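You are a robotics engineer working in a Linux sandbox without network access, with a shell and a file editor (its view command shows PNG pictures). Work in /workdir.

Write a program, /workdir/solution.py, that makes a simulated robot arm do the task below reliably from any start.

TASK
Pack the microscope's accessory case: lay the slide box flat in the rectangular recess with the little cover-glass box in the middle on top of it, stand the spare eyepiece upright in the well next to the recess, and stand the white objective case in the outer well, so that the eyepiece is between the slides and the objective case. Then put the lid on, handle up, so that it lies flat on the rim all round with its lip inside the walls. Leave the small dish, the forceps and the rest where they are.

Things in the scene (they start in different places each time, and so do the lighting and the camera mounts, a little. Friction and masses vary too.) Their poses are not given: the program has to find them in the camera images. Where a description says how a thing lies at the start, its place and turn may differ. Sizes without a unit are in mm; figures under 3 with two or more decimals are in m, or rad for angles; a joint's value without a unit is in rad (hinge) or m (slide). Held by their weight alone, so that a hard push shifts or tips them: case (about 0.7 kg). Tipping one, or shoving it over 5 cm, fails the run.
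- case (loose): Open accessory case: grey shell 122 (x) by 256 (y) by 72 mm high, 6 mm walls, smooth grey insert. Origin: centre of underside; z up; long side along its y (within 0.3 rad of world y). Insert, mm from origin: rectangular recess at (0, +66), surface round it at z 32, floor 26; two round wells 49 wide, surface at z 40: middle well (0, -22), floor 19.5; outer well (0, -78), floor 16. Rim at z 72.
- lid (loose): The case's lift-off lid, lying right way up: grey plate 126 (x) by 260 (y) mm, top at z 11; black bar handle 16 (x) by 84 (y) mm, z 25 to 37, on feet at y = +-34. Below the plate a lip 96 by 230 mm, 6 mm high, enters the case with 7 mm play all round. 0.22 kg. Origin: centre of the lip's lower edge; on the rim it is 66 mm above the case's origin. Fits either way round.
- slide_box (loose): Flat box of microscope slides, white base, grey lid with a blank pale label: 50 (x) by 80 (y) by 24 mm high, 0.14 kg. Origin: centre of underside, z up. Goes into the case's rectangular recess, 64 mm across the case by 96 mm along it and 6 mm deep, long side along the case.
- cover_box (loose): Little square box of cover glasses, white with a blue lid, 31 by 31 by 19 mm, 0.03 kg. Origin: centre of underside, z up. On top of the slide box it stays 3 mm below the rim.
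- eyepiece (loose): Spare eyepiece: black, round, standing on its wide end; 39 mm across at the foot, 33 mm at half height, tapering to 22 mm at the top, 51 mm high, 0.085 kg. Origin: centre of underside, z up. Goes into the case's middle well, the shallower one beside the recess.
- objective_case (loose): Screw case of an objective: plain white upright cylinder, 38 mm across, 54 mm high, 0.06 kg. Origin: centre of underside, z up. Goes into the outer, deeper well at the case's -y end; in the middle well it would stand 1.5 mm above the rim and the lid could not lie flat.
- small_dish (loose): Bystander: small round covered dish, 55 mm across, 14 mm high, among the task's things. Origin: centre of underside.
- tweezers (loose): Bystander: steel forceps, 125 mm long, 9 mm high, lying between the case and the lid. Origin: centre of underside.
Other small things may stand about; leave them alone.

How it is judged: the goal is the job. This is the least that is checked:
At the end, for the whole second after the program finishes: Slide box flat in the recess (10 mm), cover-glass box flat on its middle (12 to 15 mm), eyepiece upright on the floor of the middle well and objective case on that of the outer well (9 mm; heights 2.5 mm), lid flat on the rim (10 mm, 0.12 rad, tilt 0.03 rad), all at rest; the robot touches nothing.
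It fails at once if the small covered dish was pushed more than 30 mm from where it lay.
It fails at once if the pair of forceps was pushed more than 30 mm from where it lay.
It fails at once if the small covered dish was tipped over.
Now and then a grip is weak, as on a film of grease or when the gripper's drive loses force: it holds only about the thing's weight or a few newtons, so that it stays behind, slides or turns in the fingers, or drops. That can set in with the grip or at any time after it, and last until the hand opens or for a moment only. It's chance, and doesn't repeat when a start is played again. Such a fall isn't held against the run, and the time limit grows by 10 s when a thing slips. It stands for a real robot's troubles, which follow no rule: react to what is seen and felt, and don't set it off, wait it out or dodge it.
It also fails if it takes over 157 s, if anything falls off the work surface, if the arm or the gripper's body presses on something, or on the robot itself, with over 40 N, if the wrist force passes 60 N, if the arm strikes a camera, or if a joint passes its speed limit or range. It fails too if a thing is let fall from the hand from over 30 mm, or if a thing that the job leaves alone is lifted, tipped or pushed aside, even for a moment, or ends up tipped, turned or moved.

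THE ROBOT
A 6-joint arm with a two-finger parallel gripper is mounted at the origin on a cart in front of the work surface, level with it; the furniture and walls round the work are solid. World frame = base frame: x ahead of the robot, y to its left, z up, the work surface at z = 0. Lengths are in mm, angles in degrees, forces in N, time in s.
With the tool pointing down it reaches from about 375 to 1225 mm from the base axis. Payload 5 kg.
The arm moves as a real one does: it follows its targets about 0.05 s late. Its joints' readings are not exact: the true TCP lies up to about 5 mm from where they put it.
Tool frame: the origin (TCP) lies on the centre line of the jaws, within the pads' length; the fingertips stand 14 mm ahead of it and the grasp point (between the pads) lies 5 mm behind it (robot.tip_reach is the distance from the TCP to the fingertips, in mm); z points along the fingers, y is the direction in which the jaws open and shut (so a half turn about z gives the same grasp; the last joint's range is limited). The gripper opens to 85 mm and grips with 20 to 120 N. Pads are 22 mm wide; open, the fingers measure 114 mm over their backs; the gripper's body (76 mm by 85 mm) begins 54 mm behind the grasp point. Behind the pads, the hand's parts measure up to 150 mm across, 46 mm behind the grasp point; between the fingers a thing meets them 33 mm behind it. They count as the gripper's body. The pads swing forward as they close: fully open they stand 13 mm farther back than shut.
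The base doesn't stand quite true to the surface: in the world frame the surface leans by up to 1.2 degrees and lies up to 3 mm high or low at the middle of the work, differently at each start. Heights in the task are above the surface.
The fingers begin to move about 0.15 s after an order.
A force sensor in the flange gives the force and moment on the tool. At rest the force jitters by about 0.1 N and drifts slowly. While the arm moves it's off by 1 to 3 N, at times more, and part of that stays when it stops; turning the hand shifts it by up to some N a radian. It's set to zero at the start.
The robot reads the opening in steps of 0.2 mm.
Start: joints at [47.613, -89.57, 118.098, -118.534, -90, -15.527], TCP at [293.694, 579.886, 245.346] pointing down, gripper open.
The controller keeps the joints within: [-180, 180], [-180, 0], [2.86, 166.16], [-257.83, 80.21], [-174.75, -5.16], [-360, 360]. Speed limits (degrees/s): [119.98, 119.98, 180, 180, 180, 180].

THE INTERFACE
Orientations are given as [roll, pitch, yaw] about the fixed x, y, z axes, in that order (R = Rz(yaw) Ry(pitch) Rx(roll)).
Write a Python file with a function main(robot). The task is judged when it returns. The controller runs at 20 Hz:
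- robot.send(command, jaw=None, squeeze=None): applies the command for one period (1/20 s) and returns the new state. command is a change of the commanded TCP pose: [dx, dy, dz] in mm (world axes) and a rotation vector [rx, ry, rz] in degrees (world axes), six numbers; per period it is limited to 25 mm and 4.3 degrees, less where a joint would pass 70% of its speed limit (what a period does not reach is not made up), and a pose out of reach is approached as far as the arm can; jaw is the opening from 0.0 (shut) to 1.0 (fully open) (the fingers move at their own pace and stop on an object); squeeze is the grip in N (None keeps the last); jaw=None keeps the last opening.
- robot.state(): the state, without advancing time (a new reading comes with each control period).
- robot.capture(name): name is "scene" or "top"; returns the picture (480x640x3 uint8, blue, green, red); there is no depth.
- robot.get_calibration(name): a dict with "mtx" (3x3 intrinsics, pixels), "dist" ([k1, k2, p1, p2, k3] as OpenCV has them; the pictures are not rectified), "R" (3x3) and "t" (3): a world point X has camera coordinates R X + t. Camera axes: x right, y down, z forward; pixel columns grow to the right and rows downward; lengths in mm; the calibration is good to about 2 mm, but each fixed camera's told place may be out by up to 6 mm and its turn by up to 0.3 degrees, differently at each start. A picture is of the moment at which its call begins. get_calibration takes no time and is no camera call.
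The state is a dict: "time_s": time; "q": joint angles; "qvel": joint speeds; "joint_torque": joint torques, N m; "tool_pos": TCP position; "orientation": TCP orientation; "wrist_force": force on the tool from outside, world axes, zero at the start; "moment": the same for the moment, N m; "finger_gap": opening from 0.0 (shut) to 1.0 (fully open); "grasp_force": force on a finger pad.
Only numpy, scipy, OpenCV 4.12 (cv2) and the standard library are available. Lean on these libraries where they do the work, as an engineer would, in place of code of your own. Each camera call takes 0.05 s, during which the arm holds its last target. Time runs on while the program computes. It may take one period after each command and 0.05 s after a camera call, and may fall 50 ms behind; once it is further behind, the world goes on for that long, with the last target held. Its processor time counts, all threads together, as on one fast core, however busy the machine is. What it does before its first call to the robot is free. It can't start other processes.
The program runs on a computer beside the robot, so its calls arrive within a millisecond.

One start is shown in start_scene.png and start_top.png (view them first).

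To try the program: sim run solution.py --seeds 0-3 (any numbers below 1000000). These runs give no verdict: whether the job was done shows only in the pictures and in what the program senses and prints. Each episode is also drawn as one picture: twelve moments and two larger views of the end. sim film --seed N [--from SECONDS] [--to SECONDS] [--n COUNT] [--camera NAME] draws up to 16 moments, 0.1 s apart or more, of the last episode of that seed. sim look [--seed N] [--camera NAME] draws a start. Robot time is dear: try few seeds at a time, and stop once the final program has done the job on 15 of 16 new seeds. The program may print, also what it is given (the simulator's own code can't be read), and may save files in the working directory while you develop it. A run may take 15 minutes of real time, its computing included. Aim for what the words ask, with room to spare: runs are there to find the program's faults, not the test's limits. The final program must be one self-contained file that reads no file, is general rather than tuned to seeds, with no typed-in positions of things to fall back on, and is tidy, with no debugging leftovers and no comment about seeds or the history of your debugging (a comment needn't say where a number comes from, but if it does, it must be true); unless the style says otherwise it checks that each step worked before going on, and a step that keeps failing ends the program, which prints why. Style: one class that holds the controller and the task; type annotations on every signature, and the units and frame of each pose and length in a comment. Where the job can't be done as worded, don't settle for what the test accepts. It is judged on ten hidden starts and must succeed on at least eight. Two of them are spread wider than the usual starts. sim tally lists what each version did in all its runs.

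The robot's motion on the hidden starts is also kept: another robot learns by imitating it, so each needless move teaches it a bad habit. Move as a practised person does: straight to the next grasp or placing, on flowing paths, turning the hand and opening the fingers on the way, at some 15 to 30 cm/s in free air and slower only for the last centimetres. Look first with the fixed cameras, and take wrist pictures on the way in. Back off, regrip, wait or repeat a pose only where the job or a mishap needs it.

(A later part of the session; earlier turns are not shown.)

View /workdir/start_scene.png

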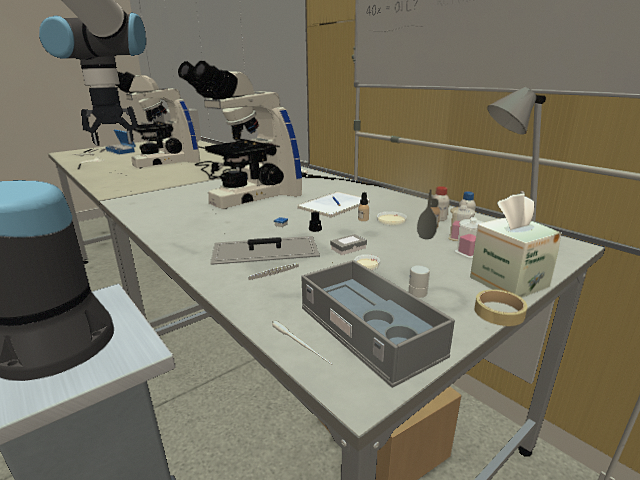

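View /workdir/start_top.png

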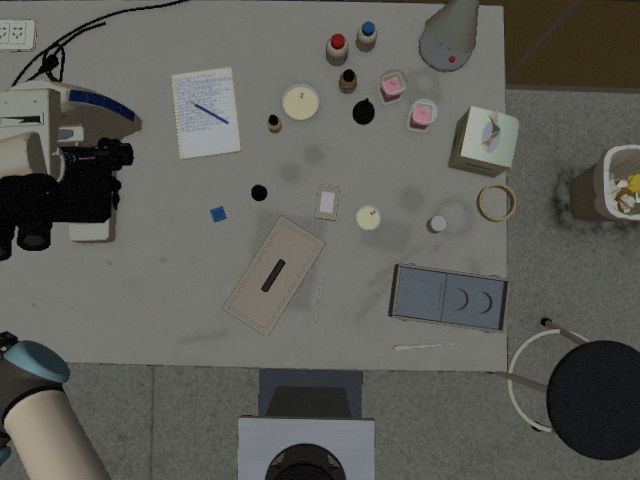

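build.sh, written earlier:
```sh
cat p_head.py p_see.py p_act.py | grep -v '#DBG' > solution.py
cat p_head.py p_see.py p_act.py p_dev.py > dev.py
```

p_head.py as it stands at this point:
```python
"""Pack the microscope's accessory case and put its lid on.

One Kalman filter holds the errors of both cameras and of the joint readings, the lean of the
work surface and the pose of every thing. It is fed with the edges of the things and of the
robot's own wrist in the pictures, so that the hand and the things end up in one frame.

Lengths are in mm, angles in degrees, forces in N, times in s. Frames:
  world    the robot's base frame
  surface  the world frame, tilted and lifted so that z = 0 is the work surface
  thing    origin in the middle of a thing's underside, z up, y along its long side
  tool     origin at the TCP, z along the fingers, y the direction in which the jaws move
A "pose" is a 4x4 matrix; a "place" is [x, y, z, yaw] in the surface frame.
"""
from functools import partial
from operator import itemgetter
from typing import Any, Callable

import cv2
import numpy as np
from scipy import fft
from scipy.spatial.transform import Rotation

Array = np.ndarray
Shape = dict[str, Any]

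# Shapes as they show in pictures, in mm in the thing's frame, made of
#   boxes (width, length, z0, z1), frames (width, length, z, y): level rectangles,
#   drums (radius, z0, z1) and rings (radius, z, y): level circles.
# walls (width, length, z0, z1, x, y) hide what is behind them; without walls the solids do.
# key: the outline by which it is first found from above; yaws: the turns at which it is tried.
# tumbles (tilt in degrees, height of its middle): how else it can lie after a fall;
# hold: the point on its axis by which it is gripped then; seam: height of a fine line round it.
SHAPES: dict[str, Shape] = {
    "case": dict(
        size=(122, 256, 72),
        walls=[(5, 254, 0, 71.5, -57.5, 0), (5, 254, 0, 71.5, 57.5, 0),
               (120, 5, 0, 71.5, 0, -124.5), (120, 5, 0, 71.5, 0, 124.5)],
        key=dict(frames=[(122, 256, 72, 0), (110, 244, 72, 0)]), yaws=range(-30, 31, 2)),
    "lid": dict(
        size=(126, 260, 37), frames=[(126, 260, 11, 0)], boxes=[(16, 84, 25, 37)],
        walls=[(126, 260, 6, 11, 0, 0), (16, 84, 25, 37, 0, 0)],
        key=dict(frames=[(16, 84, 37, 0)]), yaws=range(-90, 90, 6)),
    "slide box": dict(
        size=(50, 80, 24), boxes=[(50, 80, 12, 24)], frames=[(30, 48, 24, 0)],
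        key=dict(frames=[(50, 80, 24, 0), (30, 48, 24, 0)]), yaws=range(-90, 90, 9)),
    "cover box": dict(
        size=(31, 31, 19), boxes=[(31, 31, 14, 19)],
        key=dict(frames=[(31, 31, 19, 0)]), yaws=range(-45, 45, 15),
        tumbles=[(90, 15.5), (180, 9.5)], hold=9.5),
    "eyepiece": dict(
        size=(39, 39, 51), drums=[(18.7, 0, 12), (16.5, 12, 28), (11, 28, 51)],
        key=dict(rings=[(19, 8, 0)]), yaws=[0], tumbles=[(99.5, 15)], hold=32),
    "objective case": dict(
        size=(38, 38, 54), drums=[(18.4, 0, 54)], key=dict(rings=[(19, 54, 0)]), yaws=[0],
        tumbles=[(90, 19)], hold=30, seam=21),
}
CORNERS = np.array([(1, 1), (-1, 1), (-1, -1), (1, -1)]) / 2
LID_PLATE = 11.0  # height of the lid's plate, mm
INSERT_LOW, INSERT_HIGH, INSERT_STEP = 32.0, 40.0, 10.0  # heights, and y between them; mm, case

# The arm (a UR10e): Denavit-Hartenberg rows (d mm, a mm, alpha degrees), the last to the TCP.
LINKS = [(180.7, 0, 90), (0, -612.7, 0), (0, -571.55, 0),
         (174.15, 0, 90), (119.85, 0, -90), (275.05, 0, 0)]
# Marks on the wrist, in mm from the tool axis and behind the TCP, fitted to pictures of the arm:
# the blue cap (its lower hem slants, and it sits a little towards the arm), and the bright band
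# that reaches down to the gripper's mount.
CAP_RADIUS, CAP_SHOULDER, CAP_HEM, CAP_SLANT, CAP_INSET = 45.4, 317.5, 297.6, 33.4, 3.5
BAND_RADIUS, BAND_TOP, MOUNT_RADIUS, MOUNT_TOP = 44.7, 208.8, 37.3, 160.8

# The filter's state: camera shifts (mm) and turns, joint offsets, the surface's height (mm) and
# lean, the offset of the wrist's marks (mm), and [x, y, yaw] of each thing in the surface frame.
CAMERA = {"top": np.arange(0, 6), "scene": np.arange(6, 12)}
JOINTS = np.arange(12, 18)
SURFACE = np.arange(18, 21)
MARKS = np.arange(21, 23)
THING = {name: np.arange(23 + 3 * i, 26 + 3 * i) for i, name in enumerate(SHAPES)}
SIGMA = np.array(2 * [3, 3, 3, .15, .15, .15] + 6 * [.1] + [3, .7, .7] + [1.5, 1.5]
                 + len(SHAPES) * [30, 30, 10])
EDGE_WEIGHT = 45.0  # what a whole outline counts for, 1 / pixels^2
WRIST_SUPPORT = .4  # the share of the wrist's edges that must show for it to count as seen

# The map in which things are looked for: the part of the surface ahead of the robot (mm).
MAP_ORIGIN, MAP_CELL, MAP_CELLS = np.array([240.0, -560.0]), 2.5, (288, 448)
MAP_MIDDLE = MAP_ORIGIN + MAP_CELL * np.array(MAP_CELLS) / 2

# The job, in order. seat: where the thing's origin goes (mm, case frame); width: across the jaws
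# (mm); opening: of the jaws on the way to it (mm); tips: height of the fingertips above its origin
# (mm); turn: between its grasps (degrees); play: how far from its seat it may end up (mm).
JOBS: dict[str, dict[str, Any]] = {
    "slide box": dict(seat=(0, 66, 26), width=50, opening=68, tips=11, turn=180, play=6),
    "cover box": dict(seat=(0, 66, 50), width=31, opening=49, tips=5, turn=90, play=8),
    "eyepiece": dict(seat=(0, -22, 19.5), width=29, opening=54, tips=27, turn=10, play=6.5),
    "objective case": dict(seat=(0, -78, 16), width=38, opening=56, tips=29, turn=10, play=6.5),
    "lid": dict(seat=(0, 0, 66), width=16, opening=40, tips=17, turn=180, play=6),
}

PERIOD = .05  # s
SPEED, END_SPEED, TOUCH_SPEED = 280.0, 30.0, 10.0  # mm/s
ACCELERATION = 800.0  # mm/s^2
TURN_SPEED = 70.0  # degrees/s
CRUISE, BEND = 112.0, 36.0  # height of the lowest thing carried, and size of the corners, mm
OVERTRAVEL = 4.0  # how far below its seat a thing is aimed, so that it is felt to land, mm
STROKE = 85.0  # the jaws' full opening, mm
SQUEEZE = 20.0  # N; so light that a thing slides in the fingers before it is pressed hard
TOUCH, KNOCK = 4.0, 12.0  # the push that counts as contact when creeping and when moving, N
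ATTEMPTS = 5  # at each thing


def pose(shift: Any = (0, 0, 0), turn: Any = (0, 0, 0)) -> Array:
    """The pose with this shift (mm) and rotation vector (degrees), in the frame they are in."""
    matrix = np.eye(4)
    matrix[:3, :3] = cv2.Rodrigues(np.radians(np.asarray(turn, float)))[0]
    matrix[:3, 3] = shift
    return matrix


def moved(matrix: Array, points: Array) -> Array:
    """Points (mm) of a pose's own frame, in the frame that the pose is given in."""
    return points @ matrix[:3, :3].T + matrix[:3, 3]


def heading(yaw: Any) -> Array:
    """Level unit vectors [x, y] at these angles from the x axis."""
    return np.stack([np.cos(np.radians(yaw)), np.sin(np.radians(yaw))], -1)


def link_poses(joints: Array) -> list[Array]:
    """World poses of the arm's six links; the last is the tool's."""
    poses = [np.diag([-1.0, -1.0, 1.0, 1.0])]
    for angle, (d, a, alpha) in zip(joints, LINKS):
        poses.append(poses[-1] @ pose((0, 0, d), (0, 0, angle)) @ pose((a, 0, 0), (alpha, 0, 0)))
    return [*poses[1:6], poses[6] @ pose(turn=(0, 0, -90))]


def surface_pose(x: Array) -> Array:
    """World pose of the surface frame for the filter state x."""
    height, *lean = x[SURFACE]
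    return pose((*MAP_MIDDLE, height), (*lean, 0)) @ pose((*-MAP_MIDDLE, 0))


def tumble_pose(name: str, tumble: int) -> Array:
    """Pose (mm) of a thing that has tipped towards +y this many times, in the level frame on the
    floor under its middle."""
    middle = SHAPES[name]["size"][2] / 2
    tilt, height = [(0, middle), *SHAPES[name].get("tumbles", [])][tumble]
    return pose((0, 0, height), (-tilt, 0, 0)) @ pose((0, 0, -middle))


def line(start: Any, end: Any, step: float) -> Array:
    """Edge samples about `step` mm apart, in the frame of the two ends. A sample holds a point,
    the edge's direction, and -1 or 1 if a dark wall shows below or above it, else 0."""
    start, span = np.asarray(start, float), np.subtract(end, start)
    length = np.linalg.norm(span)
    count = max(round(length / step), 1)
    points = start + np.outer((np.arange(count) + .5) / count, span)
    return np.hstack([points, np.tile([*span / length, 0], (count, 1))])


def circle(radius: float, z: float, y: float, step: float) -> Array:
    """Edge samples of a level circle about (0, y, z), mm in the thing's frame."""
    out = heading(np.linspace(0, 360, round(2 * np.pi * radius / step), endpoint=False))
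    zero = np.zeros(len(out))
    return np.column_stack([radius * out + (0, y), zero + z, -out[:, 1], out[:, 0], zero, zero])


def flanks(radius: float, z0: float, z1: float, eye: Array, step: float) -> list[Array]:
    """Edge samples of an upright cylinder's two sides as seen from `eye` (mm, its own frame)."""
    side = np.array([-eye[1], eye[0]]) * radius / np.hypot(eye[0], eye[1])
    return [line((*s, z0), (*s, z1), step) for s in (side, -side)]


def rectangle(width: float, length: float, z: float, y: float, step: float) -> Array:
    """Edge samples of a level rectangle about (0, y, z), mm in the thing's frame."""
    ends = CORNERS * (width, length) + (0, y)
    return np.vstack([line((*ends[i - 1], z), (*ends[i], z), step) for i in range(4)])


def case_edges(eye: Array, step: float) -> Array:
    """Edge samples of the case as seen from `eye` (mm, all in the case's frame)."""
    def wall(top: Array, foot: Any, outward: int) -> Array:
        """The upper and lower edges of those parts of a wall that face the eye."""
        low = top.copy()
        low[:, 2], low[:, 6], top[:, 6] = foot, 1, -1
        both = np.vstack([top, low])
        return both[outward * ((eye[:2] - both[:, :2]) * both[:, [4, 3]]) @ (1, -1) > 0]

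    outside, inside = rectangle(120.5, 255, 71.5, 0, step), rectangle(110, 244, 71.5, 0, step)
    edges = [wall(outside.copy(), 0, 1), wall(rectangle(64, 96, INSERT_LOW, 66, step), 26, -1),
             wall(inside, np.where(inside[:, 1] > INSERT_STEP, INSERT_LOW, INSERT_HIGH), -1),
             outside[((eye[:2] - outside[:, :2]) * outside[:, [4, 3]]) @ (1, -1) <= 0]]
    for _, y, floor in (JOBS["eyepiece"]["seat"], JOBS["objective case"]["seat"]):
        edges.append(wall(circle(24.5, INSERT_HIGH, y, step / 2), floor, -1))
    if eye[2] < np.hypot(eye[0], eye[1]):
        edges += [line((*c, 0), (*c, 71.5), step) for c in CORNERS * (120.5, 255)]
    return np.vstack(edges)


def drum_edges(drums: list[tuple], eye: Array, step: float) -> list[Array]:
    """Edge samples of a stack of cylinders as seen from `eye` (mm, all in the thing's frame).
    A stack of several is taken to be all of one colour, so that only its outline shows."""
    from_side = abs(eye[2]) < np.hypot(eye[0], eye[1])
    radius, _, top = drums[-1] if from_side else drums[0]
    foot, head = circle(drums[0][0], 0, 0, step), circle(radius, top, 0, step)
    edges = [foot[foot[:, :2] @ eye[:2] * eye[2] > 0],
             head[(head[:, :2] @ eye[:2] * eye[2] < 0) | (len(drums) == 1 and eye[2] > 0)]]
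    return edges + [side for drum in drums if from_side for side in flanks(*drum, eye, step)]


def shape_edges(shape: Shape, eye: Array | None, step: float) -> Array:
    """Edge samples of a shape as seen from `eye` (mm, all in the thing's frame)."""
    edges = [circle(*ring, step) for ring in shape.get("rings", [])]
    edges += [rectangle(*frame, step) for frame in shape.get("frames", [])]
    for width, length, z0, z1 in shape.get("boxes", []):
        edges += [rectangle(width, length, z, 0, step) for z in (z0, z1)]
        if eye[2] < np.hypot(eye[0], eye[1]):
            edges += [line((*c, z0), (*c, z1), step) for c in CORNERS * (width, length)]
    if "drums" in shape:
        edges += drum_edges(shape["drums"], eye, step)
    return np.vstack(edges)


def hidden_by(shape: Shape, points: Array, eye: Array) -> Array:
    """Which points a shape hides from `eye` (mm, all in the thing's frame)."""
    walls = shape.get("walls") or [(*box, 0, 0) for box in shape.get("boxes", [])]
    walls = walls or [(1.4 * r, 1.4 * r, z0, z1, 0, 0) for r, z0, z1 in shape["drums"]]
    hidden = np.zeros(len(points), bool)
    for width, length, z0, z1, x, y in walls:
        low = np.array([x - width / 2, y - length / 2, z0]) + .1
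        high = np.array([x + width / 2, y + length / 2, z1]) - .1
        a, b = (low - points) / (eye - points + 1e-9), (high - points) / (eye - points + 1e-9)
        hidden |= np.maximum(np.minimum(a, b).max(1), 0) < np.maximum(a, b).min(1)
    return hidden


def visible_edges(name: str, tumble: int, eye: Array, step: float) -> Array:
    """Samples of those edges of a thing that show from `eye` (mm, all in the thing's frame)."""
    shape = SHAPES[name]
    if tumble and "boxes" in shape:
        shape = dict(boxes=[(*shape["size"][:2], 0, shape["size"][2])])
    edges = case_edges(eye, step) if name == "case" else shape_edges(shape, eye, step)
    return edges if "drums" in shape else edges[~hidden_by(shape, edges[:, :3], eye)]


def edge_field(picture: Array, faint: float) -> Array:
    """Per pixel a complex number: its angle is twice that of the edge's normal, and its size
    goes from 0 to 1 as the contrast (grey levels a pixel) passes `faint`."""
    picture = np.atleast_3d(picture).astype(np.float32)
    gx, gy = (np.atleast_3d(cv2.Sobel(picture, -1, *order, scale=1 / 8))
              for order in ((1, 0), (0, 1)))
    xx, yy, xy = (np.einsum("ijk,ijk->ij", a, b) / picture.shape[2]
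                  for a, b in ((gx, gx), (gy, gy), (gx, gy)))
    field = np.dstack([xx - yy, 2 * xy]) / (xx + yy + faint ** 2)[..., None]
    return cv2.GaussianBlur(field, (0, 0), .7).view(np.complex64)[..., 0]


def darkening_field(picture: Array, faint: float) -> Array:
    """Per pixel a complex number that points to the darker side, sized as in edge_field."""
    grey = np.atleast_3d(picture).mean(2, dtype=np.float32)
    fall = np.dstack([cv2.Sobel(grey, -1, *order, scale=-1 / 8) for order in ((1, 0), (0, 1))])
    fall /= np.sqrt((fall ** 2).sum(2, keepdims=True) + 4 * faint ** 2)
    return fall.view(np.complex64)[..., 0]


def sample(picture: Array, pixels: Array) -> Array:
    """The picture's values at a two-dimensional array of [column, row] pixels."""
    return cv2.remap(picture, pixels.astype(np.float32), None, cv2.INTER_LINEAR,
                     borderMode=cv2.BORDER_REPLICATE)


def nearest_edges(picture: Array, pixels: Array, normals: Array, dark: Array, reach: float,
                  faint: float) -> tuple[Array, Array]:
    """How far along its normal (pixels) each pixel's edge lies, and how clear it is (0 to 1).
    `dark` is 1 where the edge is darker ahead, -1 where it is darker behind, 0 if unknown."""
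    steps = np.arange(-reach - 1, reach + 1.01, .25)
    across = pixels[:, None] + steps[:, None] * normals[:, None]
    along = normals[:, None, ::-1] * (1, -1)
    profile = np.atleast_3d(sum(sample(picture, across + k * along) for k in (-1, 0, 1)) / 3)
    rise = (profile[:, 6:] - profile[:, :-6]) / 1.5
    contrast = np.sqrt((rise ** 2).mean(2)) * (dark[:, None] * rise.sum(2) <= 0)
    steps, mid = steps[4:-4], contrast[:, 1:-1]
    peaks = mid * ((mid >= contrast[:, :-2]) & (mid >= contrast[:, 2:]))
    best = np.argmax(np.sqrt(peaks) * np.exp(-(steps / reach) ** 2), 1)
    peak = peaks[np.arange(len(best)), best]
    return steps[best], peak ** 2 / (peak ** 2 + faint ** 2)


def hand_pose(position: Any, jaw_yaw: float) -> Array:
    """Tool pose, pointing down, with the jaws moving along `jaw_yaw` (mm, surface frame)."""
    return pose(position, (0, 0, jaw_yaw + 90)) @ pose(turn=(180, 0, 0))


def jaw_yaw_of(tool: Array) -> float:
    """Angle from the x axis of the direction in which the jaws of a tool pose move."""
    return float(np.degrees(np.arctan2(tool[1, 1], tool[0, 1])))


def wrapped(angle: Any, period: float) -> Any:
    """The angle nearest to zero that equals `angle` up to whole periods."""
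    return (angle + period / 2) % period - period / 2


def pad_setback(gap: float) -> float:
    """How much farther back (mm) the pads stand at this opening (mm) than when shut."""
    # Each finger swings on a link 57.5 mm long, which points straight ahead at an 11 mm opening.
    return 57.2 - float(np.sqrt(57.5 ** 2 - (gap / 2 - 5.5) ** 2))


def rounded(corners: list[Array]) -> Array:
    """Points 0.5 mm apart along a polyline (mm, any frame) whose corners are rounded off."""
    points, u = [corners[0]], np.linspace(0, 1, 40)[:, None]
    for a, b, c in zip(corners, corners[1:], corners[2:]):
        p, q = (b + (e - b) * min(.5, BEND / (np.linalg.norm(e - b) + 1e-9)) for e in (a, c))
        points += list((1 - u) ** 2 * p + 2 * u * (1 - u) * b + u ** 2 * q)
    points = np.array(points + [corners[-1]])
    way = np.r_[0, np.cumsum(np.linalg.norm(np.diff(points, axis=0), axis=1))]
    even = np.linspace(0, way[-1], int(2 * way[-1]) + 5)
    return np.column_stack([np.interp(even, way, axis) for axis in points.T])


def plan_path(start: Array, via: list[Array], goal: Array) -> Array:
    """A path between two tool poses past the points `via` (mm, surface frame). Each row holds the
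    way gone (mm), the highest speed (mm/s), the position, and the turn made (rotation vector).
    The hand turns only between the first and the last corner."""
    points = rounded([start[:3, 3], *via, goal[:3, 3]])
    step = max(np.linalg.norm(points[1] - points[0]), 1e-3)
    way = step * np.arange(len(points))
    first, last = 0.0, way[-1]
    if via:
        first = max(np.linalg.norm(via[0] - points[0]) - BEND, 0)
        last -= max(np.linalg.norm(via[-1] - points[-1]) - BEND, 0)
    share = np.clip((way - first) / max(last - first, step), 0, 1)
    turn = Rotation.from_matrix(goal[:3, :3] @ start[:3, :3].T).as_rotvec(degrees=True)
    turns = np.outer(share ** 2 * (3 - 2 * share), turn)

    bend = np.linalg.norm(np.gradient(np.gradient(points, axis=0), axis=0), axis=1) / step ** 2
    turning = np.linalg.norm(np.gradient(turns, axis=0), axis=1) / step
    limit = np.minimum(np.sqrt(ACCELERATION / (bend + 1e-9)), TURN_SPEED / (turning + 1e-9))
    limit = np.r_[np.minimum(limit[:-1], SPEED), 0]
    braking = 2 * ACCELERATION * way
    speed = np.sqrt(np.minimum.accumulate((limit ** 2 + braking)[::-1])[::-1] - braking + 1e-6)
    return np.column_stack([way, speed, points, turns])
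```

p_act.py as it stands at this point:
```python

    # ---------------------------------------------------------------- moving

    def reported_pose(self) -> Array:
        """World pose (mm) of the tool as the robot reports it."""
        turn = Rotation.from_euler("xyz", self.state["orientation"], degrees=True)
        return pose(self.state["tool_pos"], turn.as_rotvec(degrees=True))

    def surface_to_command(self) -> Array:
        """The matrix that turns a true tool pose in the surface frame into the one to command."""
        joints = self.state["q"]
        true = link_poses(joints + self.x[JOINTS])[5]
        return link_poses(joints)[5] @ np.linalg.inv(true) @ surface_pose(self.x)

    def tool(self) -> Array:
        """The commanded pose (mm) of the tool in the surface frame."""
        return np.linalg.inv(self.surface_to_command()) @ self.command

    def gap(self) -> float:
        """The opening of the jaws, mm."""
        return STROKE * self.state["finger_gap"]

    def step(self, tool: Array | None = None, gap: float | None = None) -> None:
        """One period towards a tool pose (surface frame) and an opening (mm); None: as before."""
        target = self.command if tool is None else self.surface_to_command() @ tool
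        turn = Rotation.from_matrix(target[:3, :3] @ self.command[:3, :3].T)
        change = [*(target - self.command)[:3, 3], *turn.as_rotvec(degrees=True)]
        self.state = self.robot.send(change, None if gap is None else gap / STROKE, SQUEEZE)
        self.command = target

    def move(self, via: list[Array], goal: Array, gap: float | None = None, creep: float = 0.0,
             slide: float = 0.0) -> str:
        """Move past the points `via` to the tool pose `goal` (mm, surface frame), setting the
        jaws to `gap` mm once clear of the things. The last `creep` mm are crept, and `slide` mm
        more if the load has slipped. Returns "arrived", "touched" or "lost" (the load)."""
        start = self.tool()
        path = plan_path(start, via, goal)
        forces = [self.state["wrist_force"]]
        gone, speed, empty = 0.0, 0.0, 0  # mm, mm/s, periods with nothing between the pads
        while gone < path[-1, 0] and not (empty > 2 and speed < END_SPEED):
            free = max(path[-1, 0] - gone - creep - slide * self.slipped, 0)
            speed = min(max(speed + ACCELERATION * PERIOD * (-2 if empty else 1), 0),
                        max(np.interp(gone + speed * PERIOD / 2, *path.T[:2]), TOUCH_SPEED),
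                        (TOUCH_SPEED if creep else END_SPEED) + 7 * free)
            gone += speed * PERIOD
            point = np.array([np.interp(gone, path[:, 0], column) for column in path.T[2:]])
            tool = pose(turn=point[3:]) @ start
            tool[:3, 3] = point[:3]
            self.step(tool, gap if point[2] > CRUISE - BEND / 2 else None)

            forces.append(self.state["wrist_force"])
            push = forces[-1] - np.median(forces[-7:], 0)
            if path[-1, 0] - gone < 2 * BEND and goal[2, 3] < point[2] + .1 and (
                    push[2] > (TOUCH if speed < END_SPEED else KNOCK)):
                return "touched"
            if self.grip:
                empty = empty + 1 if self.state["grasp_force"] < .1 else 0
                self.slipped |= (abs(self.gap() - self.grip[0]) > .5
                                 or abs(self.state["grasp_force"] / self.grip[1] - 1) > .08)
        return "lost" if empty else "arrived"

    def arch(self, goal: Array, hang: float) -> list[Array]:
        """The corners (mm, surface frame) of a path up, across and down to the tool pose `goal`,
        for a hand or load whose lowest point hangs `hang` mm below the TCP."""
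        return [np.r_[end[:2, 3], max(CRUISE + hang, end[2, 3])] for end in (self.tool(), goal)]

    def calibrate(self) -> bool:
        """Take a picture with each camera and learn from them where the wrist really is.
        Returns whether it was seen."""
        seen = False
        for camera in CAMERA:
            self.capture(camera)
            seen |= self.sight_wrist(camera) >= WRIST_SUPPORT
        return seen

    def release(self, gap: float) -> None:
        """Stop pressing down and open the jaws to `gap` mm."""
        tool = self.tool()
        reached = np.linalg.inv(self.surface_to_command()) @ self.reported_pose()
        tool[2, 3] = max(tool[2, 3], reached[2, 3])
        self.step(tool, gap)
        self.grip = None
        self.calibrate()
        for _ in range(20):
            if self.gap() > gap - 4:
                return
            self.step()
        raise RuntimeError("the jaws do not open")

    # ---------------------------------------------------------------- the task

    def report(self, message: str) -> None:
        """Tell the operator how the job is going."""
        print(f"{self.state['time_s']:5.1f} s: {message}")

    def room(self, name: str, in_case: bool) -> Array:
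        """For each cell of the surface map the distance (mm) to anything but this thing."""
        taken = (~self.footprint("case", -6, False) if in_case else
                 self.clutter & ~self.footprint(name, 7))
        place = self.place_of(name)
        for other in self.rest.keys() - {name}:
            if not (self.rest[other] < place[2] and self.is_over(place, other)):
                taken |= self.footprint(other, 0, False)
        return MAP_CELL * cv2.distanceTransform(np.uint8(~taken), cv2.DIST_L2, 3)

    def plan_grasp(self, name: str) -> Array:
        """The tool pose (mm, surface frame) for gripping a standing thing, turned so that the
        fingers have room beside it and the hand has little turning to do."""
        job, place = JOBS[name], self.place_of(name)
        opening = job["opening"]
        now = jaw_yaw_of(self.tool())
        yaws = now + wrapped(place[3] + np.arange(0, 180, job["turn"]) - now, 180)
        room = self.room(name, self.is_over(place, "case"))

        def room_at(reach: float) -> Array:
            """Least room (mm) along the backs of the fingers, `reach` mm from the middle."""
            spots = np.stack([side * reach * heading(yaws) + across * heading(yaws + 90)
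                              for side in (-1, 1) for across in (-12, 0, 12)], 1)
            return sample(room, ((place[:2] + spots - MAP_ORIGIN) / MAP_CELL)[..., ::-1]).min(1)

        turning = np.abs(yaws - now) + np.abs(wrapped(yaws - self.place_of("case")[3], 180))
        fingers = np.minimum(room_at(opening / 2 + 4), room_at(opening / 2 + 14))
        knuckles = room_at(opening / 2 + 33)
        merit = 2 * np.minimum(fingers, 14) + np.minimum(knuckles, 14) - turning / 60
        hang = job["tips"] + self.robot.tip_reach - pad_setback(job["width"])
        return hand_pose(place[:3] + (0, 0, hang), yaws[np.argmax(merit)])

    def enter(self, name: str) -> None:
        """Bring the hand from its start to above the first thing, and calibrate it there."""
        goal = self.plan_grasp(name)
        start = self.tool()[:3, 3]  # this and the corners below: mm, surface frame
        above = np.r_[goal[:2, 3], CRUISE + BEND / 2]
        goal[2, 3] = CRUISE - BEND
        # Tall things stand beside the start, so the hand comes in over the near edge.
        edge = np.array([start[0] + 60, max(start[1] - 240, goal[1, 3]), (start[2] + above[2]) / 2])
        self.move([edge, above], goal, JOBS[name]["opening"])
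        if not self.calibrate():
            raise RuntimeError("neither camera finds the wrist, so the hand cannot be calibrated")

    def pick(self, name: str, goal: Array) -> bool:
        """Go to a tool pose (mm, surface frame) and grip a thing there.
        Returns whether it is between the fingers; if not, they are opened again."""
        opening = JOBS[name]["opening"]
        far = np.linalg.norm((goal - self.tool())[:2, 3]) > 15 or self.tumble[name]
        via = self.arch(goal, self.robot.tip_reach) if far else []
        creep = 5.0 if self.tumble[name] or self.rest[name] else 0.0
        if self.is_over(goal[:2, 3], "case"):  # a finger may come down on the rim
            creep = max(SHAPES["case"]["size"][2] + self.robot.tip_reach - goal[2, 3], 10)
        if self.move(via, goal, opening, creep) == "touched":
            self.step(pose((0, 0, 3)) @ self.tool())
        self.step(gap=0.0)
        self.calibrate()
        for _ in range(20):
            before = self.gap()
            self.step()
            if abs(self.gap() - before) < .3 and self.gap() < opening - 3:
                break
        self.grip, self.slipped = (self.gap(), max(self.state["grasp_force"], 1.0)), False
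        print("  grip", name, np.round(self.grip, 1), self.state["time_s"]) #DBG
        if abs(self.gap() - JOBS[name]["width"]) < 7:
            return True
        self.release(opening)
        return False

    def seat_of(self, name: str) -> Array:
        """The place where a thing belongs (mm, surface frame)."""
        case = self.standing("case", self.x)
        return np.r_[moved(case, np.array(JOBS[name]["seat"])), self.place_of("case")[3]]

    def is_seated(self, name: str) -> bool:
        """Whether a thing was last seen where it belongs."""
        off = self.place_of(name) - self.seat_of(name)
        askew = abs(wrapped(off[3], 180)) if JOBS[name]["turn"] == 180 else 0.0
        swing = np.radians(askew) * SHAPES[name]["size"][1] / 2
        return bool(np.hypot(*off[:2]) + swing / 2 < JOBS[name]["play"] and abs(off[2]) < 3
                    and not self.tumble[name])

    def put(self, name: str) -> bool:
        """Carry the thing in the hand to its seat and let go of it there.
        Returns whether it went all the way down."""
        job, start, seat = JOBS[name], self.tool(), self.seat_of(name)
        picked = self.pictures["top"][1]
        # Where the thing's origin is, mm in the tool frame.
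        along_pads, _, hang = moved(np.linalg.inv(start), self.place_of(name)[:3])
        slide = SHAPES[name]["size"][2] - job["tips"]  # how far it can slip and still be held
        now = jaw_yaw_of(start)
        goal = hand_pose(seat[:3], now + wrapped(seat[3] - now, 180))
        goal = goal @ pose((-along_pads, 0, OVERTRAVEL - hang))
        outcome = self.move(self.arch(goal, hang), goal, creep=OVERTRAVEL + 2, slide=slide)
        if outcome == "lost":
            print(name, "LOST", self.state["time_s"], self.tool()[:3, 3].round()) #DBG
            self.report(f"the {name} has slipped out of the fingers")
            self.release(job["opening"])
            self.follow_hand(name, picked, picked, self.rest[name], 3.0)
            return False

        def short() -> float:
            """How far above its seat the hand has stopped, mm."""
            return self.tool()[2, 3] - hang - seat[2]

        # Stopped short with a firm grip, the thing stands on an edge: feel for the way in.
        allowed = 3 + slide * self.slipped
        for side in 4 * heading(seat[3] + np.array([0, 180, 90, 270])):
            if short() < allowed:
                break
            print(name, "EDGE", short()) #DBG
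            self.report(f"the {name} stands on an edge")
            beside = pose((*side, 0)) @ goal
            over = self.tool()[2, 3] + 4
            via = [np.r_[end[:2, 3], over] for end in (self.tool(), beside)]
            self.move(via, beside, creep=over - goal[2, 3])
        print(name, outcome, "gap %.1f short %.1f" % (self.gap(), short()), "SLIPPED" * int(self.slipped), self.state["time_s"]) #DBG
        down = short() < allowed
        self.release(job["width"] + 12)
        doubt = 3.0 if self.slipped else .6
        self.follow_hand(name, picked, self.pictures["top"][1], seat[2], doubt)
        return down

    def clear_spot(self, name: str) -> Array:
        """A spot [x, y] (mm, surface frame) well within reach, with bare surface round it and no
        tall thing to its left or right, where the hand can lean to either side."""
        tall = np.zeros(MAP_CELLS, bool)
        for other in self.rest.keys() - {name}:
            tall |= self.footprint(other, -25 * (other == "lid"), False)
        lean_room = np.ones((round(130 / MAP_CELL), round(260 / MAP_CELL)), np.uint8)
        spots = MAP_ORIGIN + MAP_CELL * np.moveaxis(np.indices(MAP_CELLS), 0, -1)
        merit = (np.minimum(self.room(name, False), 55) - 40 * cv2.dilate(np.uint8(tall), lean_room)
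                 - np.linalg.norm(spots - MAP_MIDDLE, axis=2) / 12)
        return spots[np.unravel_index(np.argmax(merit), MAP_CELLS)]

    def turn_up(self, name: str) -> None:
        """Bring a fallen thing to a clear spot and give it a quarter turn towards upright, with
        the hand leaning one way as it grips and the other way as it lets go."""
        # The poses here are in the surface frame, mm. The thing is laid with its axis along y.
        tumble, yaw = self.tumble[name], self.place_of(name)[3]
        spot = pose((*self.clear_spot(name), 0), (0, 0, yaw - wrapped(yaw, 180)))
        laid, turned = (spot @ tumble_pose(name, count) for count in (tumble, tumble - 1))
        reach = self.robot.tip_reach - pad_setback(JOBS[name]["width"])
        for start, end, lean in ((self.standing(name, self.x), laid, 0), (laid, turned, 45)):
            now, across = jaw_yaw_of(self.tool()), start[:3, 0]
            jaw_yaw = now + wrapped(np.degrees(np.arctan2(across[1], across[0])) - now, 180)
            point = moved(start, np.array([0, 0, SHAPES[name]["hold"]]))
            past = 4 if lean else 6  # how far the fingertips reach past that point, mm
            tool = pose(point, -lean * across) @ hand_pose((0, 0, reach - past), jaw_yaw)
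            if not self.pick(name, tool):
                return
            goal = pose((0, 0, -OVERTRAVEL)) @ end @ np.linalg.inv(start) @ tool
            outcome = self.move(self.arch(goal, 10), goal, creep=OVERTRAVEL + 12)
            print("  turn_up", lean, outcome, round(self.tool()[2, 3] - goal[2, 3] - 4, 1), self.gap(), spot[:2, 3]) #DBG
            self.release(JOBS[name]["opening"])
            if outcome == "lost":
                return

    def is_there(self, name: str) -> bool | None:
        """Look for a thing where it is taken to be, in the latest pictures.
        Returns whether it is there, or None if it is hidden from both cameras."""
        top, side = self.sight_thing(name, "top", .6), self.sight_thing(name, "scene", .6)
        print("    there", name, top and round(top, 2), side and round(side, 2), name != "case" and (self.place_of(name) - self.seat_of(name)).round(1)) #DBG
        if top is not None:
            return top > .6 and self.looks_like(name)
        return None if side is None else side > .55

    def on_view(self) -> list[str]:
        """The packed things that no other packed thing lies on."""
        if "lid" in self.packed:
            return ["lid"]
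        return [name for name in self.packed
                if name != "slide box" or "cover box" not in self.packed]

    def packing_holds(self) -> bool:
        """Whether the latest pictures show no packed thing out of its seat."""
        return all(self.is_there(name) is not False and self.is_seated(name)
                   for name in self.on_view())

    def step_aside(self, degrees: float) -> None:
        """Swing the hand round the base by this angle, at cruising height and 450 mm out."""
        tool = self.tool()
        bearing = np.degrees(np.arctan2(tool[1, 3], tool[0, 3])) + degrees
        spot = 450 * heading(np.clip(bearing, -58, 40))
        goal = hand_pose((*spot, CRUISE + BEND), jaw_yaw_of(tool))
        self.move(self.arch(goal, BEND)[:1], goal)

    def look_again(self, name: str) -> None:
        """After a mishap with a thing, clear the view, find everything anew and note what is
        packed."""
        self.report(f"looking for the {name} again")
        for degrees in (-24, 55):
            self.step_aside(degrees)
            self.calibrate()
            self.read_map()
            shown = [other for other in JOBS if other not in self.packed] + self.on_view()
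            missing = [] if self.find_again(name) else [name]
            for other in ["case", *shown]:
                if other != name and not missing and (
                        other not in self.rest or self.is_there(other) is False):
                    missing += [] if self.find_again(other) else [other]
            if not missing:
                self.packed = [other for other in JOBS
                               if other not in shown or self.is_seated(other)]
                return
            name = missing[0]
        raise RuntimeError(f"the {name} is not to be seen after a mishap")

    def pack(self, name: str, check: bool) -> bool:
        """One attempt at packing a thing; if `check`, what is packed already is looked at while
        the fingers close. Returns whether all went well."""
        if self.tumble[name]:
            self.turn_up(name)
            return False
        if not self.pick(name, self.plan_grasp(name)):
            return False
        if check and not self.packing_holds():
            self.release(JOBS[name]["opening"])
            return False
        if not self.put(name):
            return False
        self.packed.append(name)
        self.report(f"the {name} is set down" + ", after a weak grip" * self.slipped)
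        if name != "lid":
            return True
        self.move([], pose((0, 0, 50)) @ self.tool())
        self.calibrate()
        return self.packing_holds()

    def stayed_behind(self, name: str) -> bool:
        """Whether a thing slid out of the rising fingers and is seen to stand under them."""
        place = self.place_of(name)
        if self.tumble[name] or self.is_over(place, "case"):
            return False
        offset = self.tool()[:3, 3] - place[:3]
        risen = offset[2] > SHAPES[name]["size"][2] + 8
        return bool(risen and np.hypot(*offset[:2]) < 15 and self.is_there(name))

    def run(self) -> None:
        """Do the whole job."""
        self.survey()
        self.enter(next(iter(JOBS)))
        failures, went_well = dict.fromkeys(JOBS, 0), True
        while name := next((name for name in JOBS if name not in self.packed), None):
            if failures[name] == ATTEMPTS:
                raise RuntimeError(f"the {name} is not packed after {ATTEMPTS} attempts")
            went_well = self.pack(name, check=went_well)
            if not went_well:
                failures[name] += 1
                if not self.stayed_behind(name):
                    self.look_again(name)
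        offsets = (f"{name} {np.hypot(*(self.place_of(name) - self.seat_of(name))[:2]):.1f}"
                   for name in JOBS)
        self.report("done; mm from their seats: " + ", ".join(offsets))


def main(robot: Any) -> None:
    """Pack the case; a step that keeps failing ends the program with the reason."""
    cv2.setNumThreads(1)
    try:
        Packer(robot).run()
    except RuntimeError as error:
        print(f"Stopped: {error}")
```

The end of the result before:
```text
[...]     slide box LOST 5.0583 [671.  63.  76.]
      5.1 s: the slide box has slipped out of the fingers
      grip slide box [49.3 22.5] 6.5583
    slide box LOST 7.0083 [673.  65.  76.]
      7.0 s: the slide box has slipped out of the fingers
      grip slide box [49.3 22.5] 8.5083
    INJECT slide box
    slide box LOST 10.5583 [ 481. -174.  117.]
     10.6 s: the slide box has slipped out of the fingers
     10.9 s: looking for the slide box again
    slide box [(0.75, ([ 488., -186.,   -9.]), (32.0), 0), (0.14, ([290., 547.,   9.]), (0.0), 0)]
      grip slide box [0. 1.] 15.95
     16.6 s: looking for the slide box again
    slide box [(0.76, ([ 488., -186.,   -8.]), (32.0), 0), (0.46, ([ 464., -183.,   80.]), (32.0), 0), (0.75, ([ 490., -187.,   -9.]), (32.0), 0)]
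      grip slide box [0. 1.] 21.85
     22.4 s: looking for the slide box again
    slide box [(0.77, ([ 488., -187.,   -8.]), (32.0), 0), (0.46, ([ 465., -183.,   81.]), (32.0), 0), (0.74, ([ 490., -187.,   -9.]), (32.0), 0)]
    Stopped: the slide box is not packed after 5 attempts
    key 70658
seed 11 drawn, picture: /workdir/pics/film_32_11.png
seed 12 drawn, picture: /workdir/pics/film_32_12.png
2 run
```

```bash
cd /workdir; python3 - <<'E'
def rep(f,pairs):
    s=open(f).read()
    for a,b in pairs:
        assert a in s,a
        s=s.replace(a,b)
    open(f,'w').write(s)
rep('p_head.py',[("ATTEMPTS = 5","ATTEMPTS = 7"),("SQUEEZE = 20.0","FINGER_THICKNESS, PAD_WIDTH = 14.5, 22.0  # mm\nSQUEEZE = 20.0")])
rep('p_act.py',[('''    def pick(self''','''    def within_walls(self, tool: Array, opening: float) -> Array:
        """A tool pose (mm, surface frame) over the case, shifted as far as needed for the fingers
        at this opening (mm) to pass inside its walls."""
        case = self.standing("case", self.x)
        local = np.linalg.inv(case) @ tool
        hand = np.abs(local[:2, :2]) @ (PAD_WIDTH / 2, opening / 2 + FINGER_THICKNESS)
        most = np.array(CASE_INSIDE) / 2 - hand - 1.5
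        local[:2, 3] = np.clip(local[:2, 3], -most, most)
        return case @ local

    def pick(self'''),('''        if self.is_over(goal[:2, 3], "case"):  # a finger may come down on the rim
            creep = max(SHAPES["case"]["size"][2] + self.robot.tip_reach - goal[2, 3], 10)
''','''        if self.is_over(goal[:2, 3], "case"):  # slowly, as a finger may come down on the rim
            goal = self.within_walls(goal, opening)
            creep = max(SHAPES["case"]["size"][2] + self.robot.tip_reach - goal[2, 3], 10)
'''),('''        via = self.arch(goal, self.robot.tip_reach) if far else []
''',''),('''        if self.move(via, goal, opening, creep)''','''        via = self.arch(goal, self.robot.tip_reach) if far else []
        if self.move(via, goal, opening, creep)'''),
("room_at(opening / 2 + 14))","room_at(opening / 2 + FINGER_THICKNESS))")])
rep('p_head.py',[("LID_PLATE = 11.0","CASE_INSIDE = (110.0, 244.0)  # between the walls, mm\nLID_PLATE = 11.0"),("outside, inside = rectangle(120.5, 255, 71.5, 0, step), rectangle(110, 244, 71.5, 0, step)","outside, inside = (rectangle(*size, 71.5, 0, step) for size in ((120.5, 255), CASE_INSIDE))")])
rep('p_dev.py',[("(0,0,14)","(0,0,30 if name=='cover box' else 14)")])
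E
sh build.sh; (cat dev.py; echo "DROPS={'slide box':.1,'eyepiece':.1,'objective case':.15,'lid':.45}") > drop.py;  sim run drop.py --seeds 12 | sed 's/np.float64//g;s/array//g' | grep -v ' there '; (cat dev.py; echo "TIP={'cover box':72};DROPS={'lid':.6}") > drop.py;  sim run drop.py --seeds 10 | sed 's/np.float64//g;s/array//g' | grep -v ' there '
```

```text
seed 12: stopped at 91.01 s: the program stopped with an error, or used up its computing time (91.01 s, 1.76 s of it while the program computed)
  peaks (forces smoothed over 0.04 s; joint_speed as a share of its limit): {'wrist_N': 42.82, 'joint_speed': 0.58}
  printed:
    Traceback (most recent call last):
      File "/workdir/drop.py", line 1132, in main
        pickle.dump(dict(cal=c,log=r.log,shots=r.shots,x=p.x),open(f"data/run_{key}.pkl","wb")); print("key",key)
        ~~~~~~~~~~~^^^^^^^^^^^^^^^^^^^^^^^^^^^^^^^^^^^^^^^^^^^^^^^^^^^^^^^^^^^^^^^^^^^^^^^^^^^^
    OSError: [Errno 27] File too large
      grip slide box [49.3 22.5] 4.5833
    INJECT slide box
    slide box LOST 6.6333 [ 481. -175.  114.]
      6.6 s: the slide box has slipped out of the fingers
      6.9 s: looking for the slide box again
    slide box [(0.76, ([ 485., -185.,  -11.]), (32.0), 0), (0.14, ([290., 547.,   9.]), (0.0), 0)]
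      grip slide box [49.  20.1] 13.425
    slide box EDGE 3.4384694879323128
     14.7 s: the slide box stands on an edge
    slide box EDGE 4.48724090413231
     15.2 s: the slide box stands on an edge
    slide box EDGE 4.720845614906995
     15.8 s: the slide box stands on an edge
    slide box EDGE 4.577830434934139
     16.5 s: the slide box stands on an edge
    slide box touched gap 49.0 short 4.8 SLIPPED 17.125
     17.4 s: looking for the slide box again
    slide box [(0.78, ([ 482., -182.,  -11.]), (26.0), 0), (0.57, ([ 479., -138.,   79.]), (32.0), 0), (0.57, ([ 479., -139.,   79.]), (32.0), 0)]
    case [(0.79, ([ 469., -243.,  -12.]), (0.0), 0), (0.79, ([ 469., -243.,  -12.]), (0.0), 0), (0.4, ([ 458., -298.,  -12.]), (0.0), 0)]
      grip cover box [30.4 21.4] 21.8833
    cover box touched gap 30.4 short -1.7  24.6833
     24.9 s: the cover box is set down
      grip eyepiece [28.2 19.4] 28.1833
    INJECT eyepiece
    eyepiece LOST 30.9833 [ 469. -251.  147.]
     31.0 s: the eyepiece has slipped out of the fingers
     31.3 s: looking for the eyepiece again
    eyepiece [(0.52, ([ 465., -265.,    0.]), (19.5), 0), (0.51, ([ 464., -261.,    0.]), (40.0), 0), (0.67, ([ 465., -272.,  185.]), (40.0), 1)]
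      grip eyepiece [28.9 19.3] 36.7833
      turn_up 0 touched 7.9 28.685011709601877 [620.    2.5]
      grip eyepiece [27.8 19.3] 42.4833
      turn_up 45 touched 4.5 27.80913348946136 [620.    2.5]
     45.9 s: looking for the eyepiece again
    eyepiece [(0.98, ([619.,   3.,  -0.]), (0.0), 0), (0.42, ([614.,  -5., 156.]), (0.0), 1), (0.38, ([616.,  14.,  10.]), (0.0), 1), (0.4, ([628.,  -2., 243.]), (0.0), 1)]
      grip eyepiece [28.7 19.4] 50.7167
    eyepiece touched gap 28.7 short 0.0  53.4667
     53.7 s: the eyepiece is set down
      grip objective case [36.8 20.3] 55.8667
    INJECT objective case
    objective case LOST 57.5167 [ 454. -318.  134.]
     57.5 s: the objective case has slipped out of the fingers
     57.8 s: looking for the objective case again
    objective case [(0.47, ([ 444., -329.,    0.]), (40.0), 0), (0.47, ([ 455., -314.,   -0.]), (40.0), 0), (0.67, ([ 484., -179.,    0.]), (50.0), 0), (0.48, ([ 448., -324.,  158.]), (40.0), 1), (0.53, ([ 448., -323.,  338.]), (40.0), 1), (0.67, ([ 490., -149.,   80.]), (32.0), 1)]
      grip objective case [ 0.2 13.5] 62.7917
     63.3 s: looking for the objective case again
    objective case [(0.48, ([ 444., -330.,    0.]), (40.0), 0), (0.41, ([ 455., -313.,   -0.]), (40.0), 0), (0.65, ([ 483., -171.,   -0.]), (50.0), 0), (0.42, ([ 448., -323.,  166.]), (40.0), 1), (0.55, ([ 448., -323.,  337.]), (40.0), 1), (0.56, ([ 492., -188.,   71.]), (50.0), 1)]
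      grip objective case [0. 1.] 68.275
     68.8 s: looking for the objective case again
    objective case [(0.47, ([ 444., -329.,    0.]), (40.0), 0), (0.42, ([ 455., -313.,   -0.]), (40.0), 0), (0.68, ([ 483., -171.,   -0.]), (50.0), 0), (0.41, ([ 448., -323.,  163.]), (40.0), 1), (0.56, ([ 448., -323.,  337.]), (40.0), 1), (0.56, ([ 492., -189.,   71.]), (50.0), 1)]
      grip objective case [0. 1.] 73.4083
     74.0 s: looking for the objective case again
    objective case [(0.48, ([ 444., -330.,    0.]), (40.0), 0), (0.48, ([ 454., -314.,   -0.]), (40.0), 0), (0.65, ([ 483., -171.,   -0.]), (50.0), 0), (0.42, ([ 448., -323.,  162.]), (40.0), 1), (0.55, ([ 449., -323.,  337.]), (40.0), 1), (0.56, ([ 492., -188.,   72.]), (50.0), 1)]
      grip objective case [0. 1.] 78.5333
     79.1 s: looking for the objective case again
    objective case [(0.47, ([ 444., -330.,    0.]), (40.0), 0), (0.39, ([ 455., -313.,   -0.]), (40.0), 0), (0.65, ([ 484., -171.,   -0.]), (50.0), 0), (0.49, ([ 448., -324.,  157.]), (40.0), 1), (0.55, ([ 449., -323.,  337.]), (40.0), 1), (0.56, ([ 492., -189.,   70.]), (50.0), 1)]
      grip objective case [0. 1.] 83.65
     84.2 s: looking for the objective case again
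    objective case [(0.48, ([ 444., -330.,    0.]), (40.0), 0), (0.44, ([ 455., -314.,   -0.]), (40.0), 0), (0.67, ([ 484., -171.,    0.]), (50.0), 0), (0.5, ([ 452., -326.,  155.]), (40.0), 1), (0.52, ([ 453., -326.,  333.]), (40.0), 1), (0.57, ([ 492., -189.,   70.]), (50.0), 1)]
      grip objective case [0. 1.] 88.775
     89.3 s: looking for the objective case again
    objective case [(0.47, ([ 444., -330.,    0.]), (40.0), 0), (0.42, ([ 456., -314.,   -0.]), (40.0), 0), (0.68, ([ 484., -171.,   -0.]), (50.0), 0), (0.39, ([ 448., -323.,  163.]), (40.0), 1), (0.39, ([ 453., -314.,  335.]), (40.0), 1), (0.56, ([ 492., -189.,   70.]), (50.0), 1)]
    Stopped: the objective case is not packed after 7 attempts
seed 12 drawn, picture: /workdir/pics/film_33_12.png
1 run
seed 10: stopped at 109.07 s: the program stopped with an error, or used up its computing time (109.07 s, 1.82 s of it while the program computed)
  peaks (forces smoothed over 0.04 s; joint_speed as a share of its limit): {'wrist_N': 18.61, 'joint_speed': 0.56}
  printed:
    Traceback (most recent call last):
      File "/workdir/drop.py", line 1132, in main
        pickle.dump(dict(cal=c,log=r.log,shots=r.shots,x=p.x),open(f"data/run_{key}.pkl","wb")); print("key",key)
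        ~~~~~~~~~~~^^^^^^^^^^^^^^^^^^^^^^^^^^^^^^^^^^^^^^^^^^^^^^^^^^^^^^^^^^^^^^^^^^^^^^^^^^^^
    OSError: [Errno 27] File too large
      grip slide box [49.3 22. ] 4.425
    slide box touched gap 49.3 short 0.6  6.925
      7.2 s: the slide box is set down
      grip cover box [30.4 21. ] 10.425
    TIPPED cover box
     13.3 s: looking for the cover box again
    cover box [(0.56, ([460., 331., 167.]), (50.0), 1), (0.56, ([460., 331., 347.]), (50.0), 1), (0.82, ([703., -54., 340.]), (0.0), 1), (0.56, ([456., 313., 169.]), (50.0), 2), (0.56, ([456., 313., 169.]), (50.0), 2), (0.57, ([705., -48.,  71.]), (0.0), 2)]
      grip cover box [30.4 21.5] 19.1333
      turn_up 0 touched -0.9 30.4367681498829 [672.5  20. ]
      grip cover box [30.2 24.3] 24.9333
      turn_up 45 touched 3.0 30.21779859484778 [672.5  20. ]
     28.4 s: looking for the cover box again
    cover box [(0.55, ([461., 332., 347.]), (50.0), 1), (0.55, ([461., 332., 167.]), (50.0), 1), (0.52, ([674.,  46., 182.]), (0.0), 1), (0.75, ([674.,  21.,  97.]), (0.0), 2), (0.55, ([457., 314., 168.]), (50.0), 2), (0.56, ([457., 314., 168.]), (50.0), 2)]
      grip cover box [30.4 21. ] 34.35
      turn_up 0 touched -0.1 30.4367681498829 [672.5  22.5]
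      grip cover box [30.4 24.2] 40.65
      turn_up 45 touched -1.0 30.4367681498829 [672.5  22.5]
     44.5 s: looking for the cover box again
    cover box [(0.86, ([674.,  26.,   1.]), (0.0), 1), (0.56, ([461., 332., 348.]), (50.0), 1), (0.55, ([461., 332., 168.]), (50.0), 1), (0.56, ([457., 314., 168.]), (50.0), 2), (0.55, ([457., 314., 168.]), (50.0), 2), (0.61, ([675.,  32.,  91.]), (0.0), 2)]
      grip cover box [30.4 21.2] 50.2167
      turn_up 0 touched -0.4 30.4367681498829 [600.  85.]
      grip cover box [30.2 25.2] 56.0167
      turn_up 45 touched 2.5 30.21779859484778 [600.  85.]
     59.5 s: looking for the cover box again
    cover box [(0.55, ([461., 332., 347.]), (50.0), 1), (0.54, ([461., 332., 168.]), (50.0), 1), (0.72, ([600.,  77.,   3.]), (0.0), 1), (0.82, ([601.,  83.,  91.]), (0.0), 2), (0.55, ([457., 314., 168.]), (50.0), 2), (0.56, ([457., 314., 168.]), (50.0), 2)]
      grip cover box [30.4 21.1] 65.2833
      turn_up 0 touched -0.4 30.4367681498829 [675.   22.5]
      grip cover box [30.4 23.8] 71.6833
      turn_up 45 touched 0.5 30.4367681498829 [675.   22.5]
     75.4 s: looking for the cover box again
    cover box [(0.9, ([678.,  26.,   0.]), (0.0), 1), (0.56, ([461., 332., 348.]), (50.0), 1), (0.55, ([461., 332., 168.]), (50.0), 1), (0.54, ([457., 314., 349.]), (50.0), 2), (0.56, ([457., 314., 168.]), (50.0), 2), (0.62, ([679.,  32.,  90.]), (0.0), 2)]
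      grip cover box [30.4 21.2] 81.15
      turn_up 0 touched -0.4 30.4367681498829 [600.  85.]
      grip cover box [30.2 24.8] 86.95
      turn_up 45 touched 3.0 30.21779859484778 [600.  85.]
     90.4 s: looking for the cover box again
    cover box [(0.55, ([461., 332., 348.]), (50.0), 1), (0.54, ([461., 332., 168.]), (50.0), 1), (0.7, ([600.,  77.,   3.]), (0.0), 1), (0.82, ([601.,  83.,  91.]), (0.0), 2), (0.56, ([457., 314., 169.]), (50.0), 2), (0.56, ([457., 314., 169.]), (50.0), 2)]
      grip cover box [30.4 21.1] 96.1917
      turn_up 0 touched -0.4 30.4367681498829 [675.   22.5]
      grip cover box [30.4 23.5] 102.5917
      turn_up 45 touched 0.5 30.4367681498829 [675.   22.5]
    106.3 s: looking for the cover box again
    cover box [(0.9, ([678.,  27.,   1.]), (0.0), 1), (0.55, ([461., 332., 167.]), (50.0), 1), (0.55, ([461., 332., 347.]), (50.0), 1), (0.54, ([457., 314., 169.]), (50.0), 2), (0.54, ([457., 314., 168.]), (50.0), 2), (0.61, ([679.,  33.,  90.]), (0.0), 2)]
    Stopped: the cover box is not packed after 7 attempts
seed 10 drawn, picture: /workdir/pics/film_34_10.png
1 run
```

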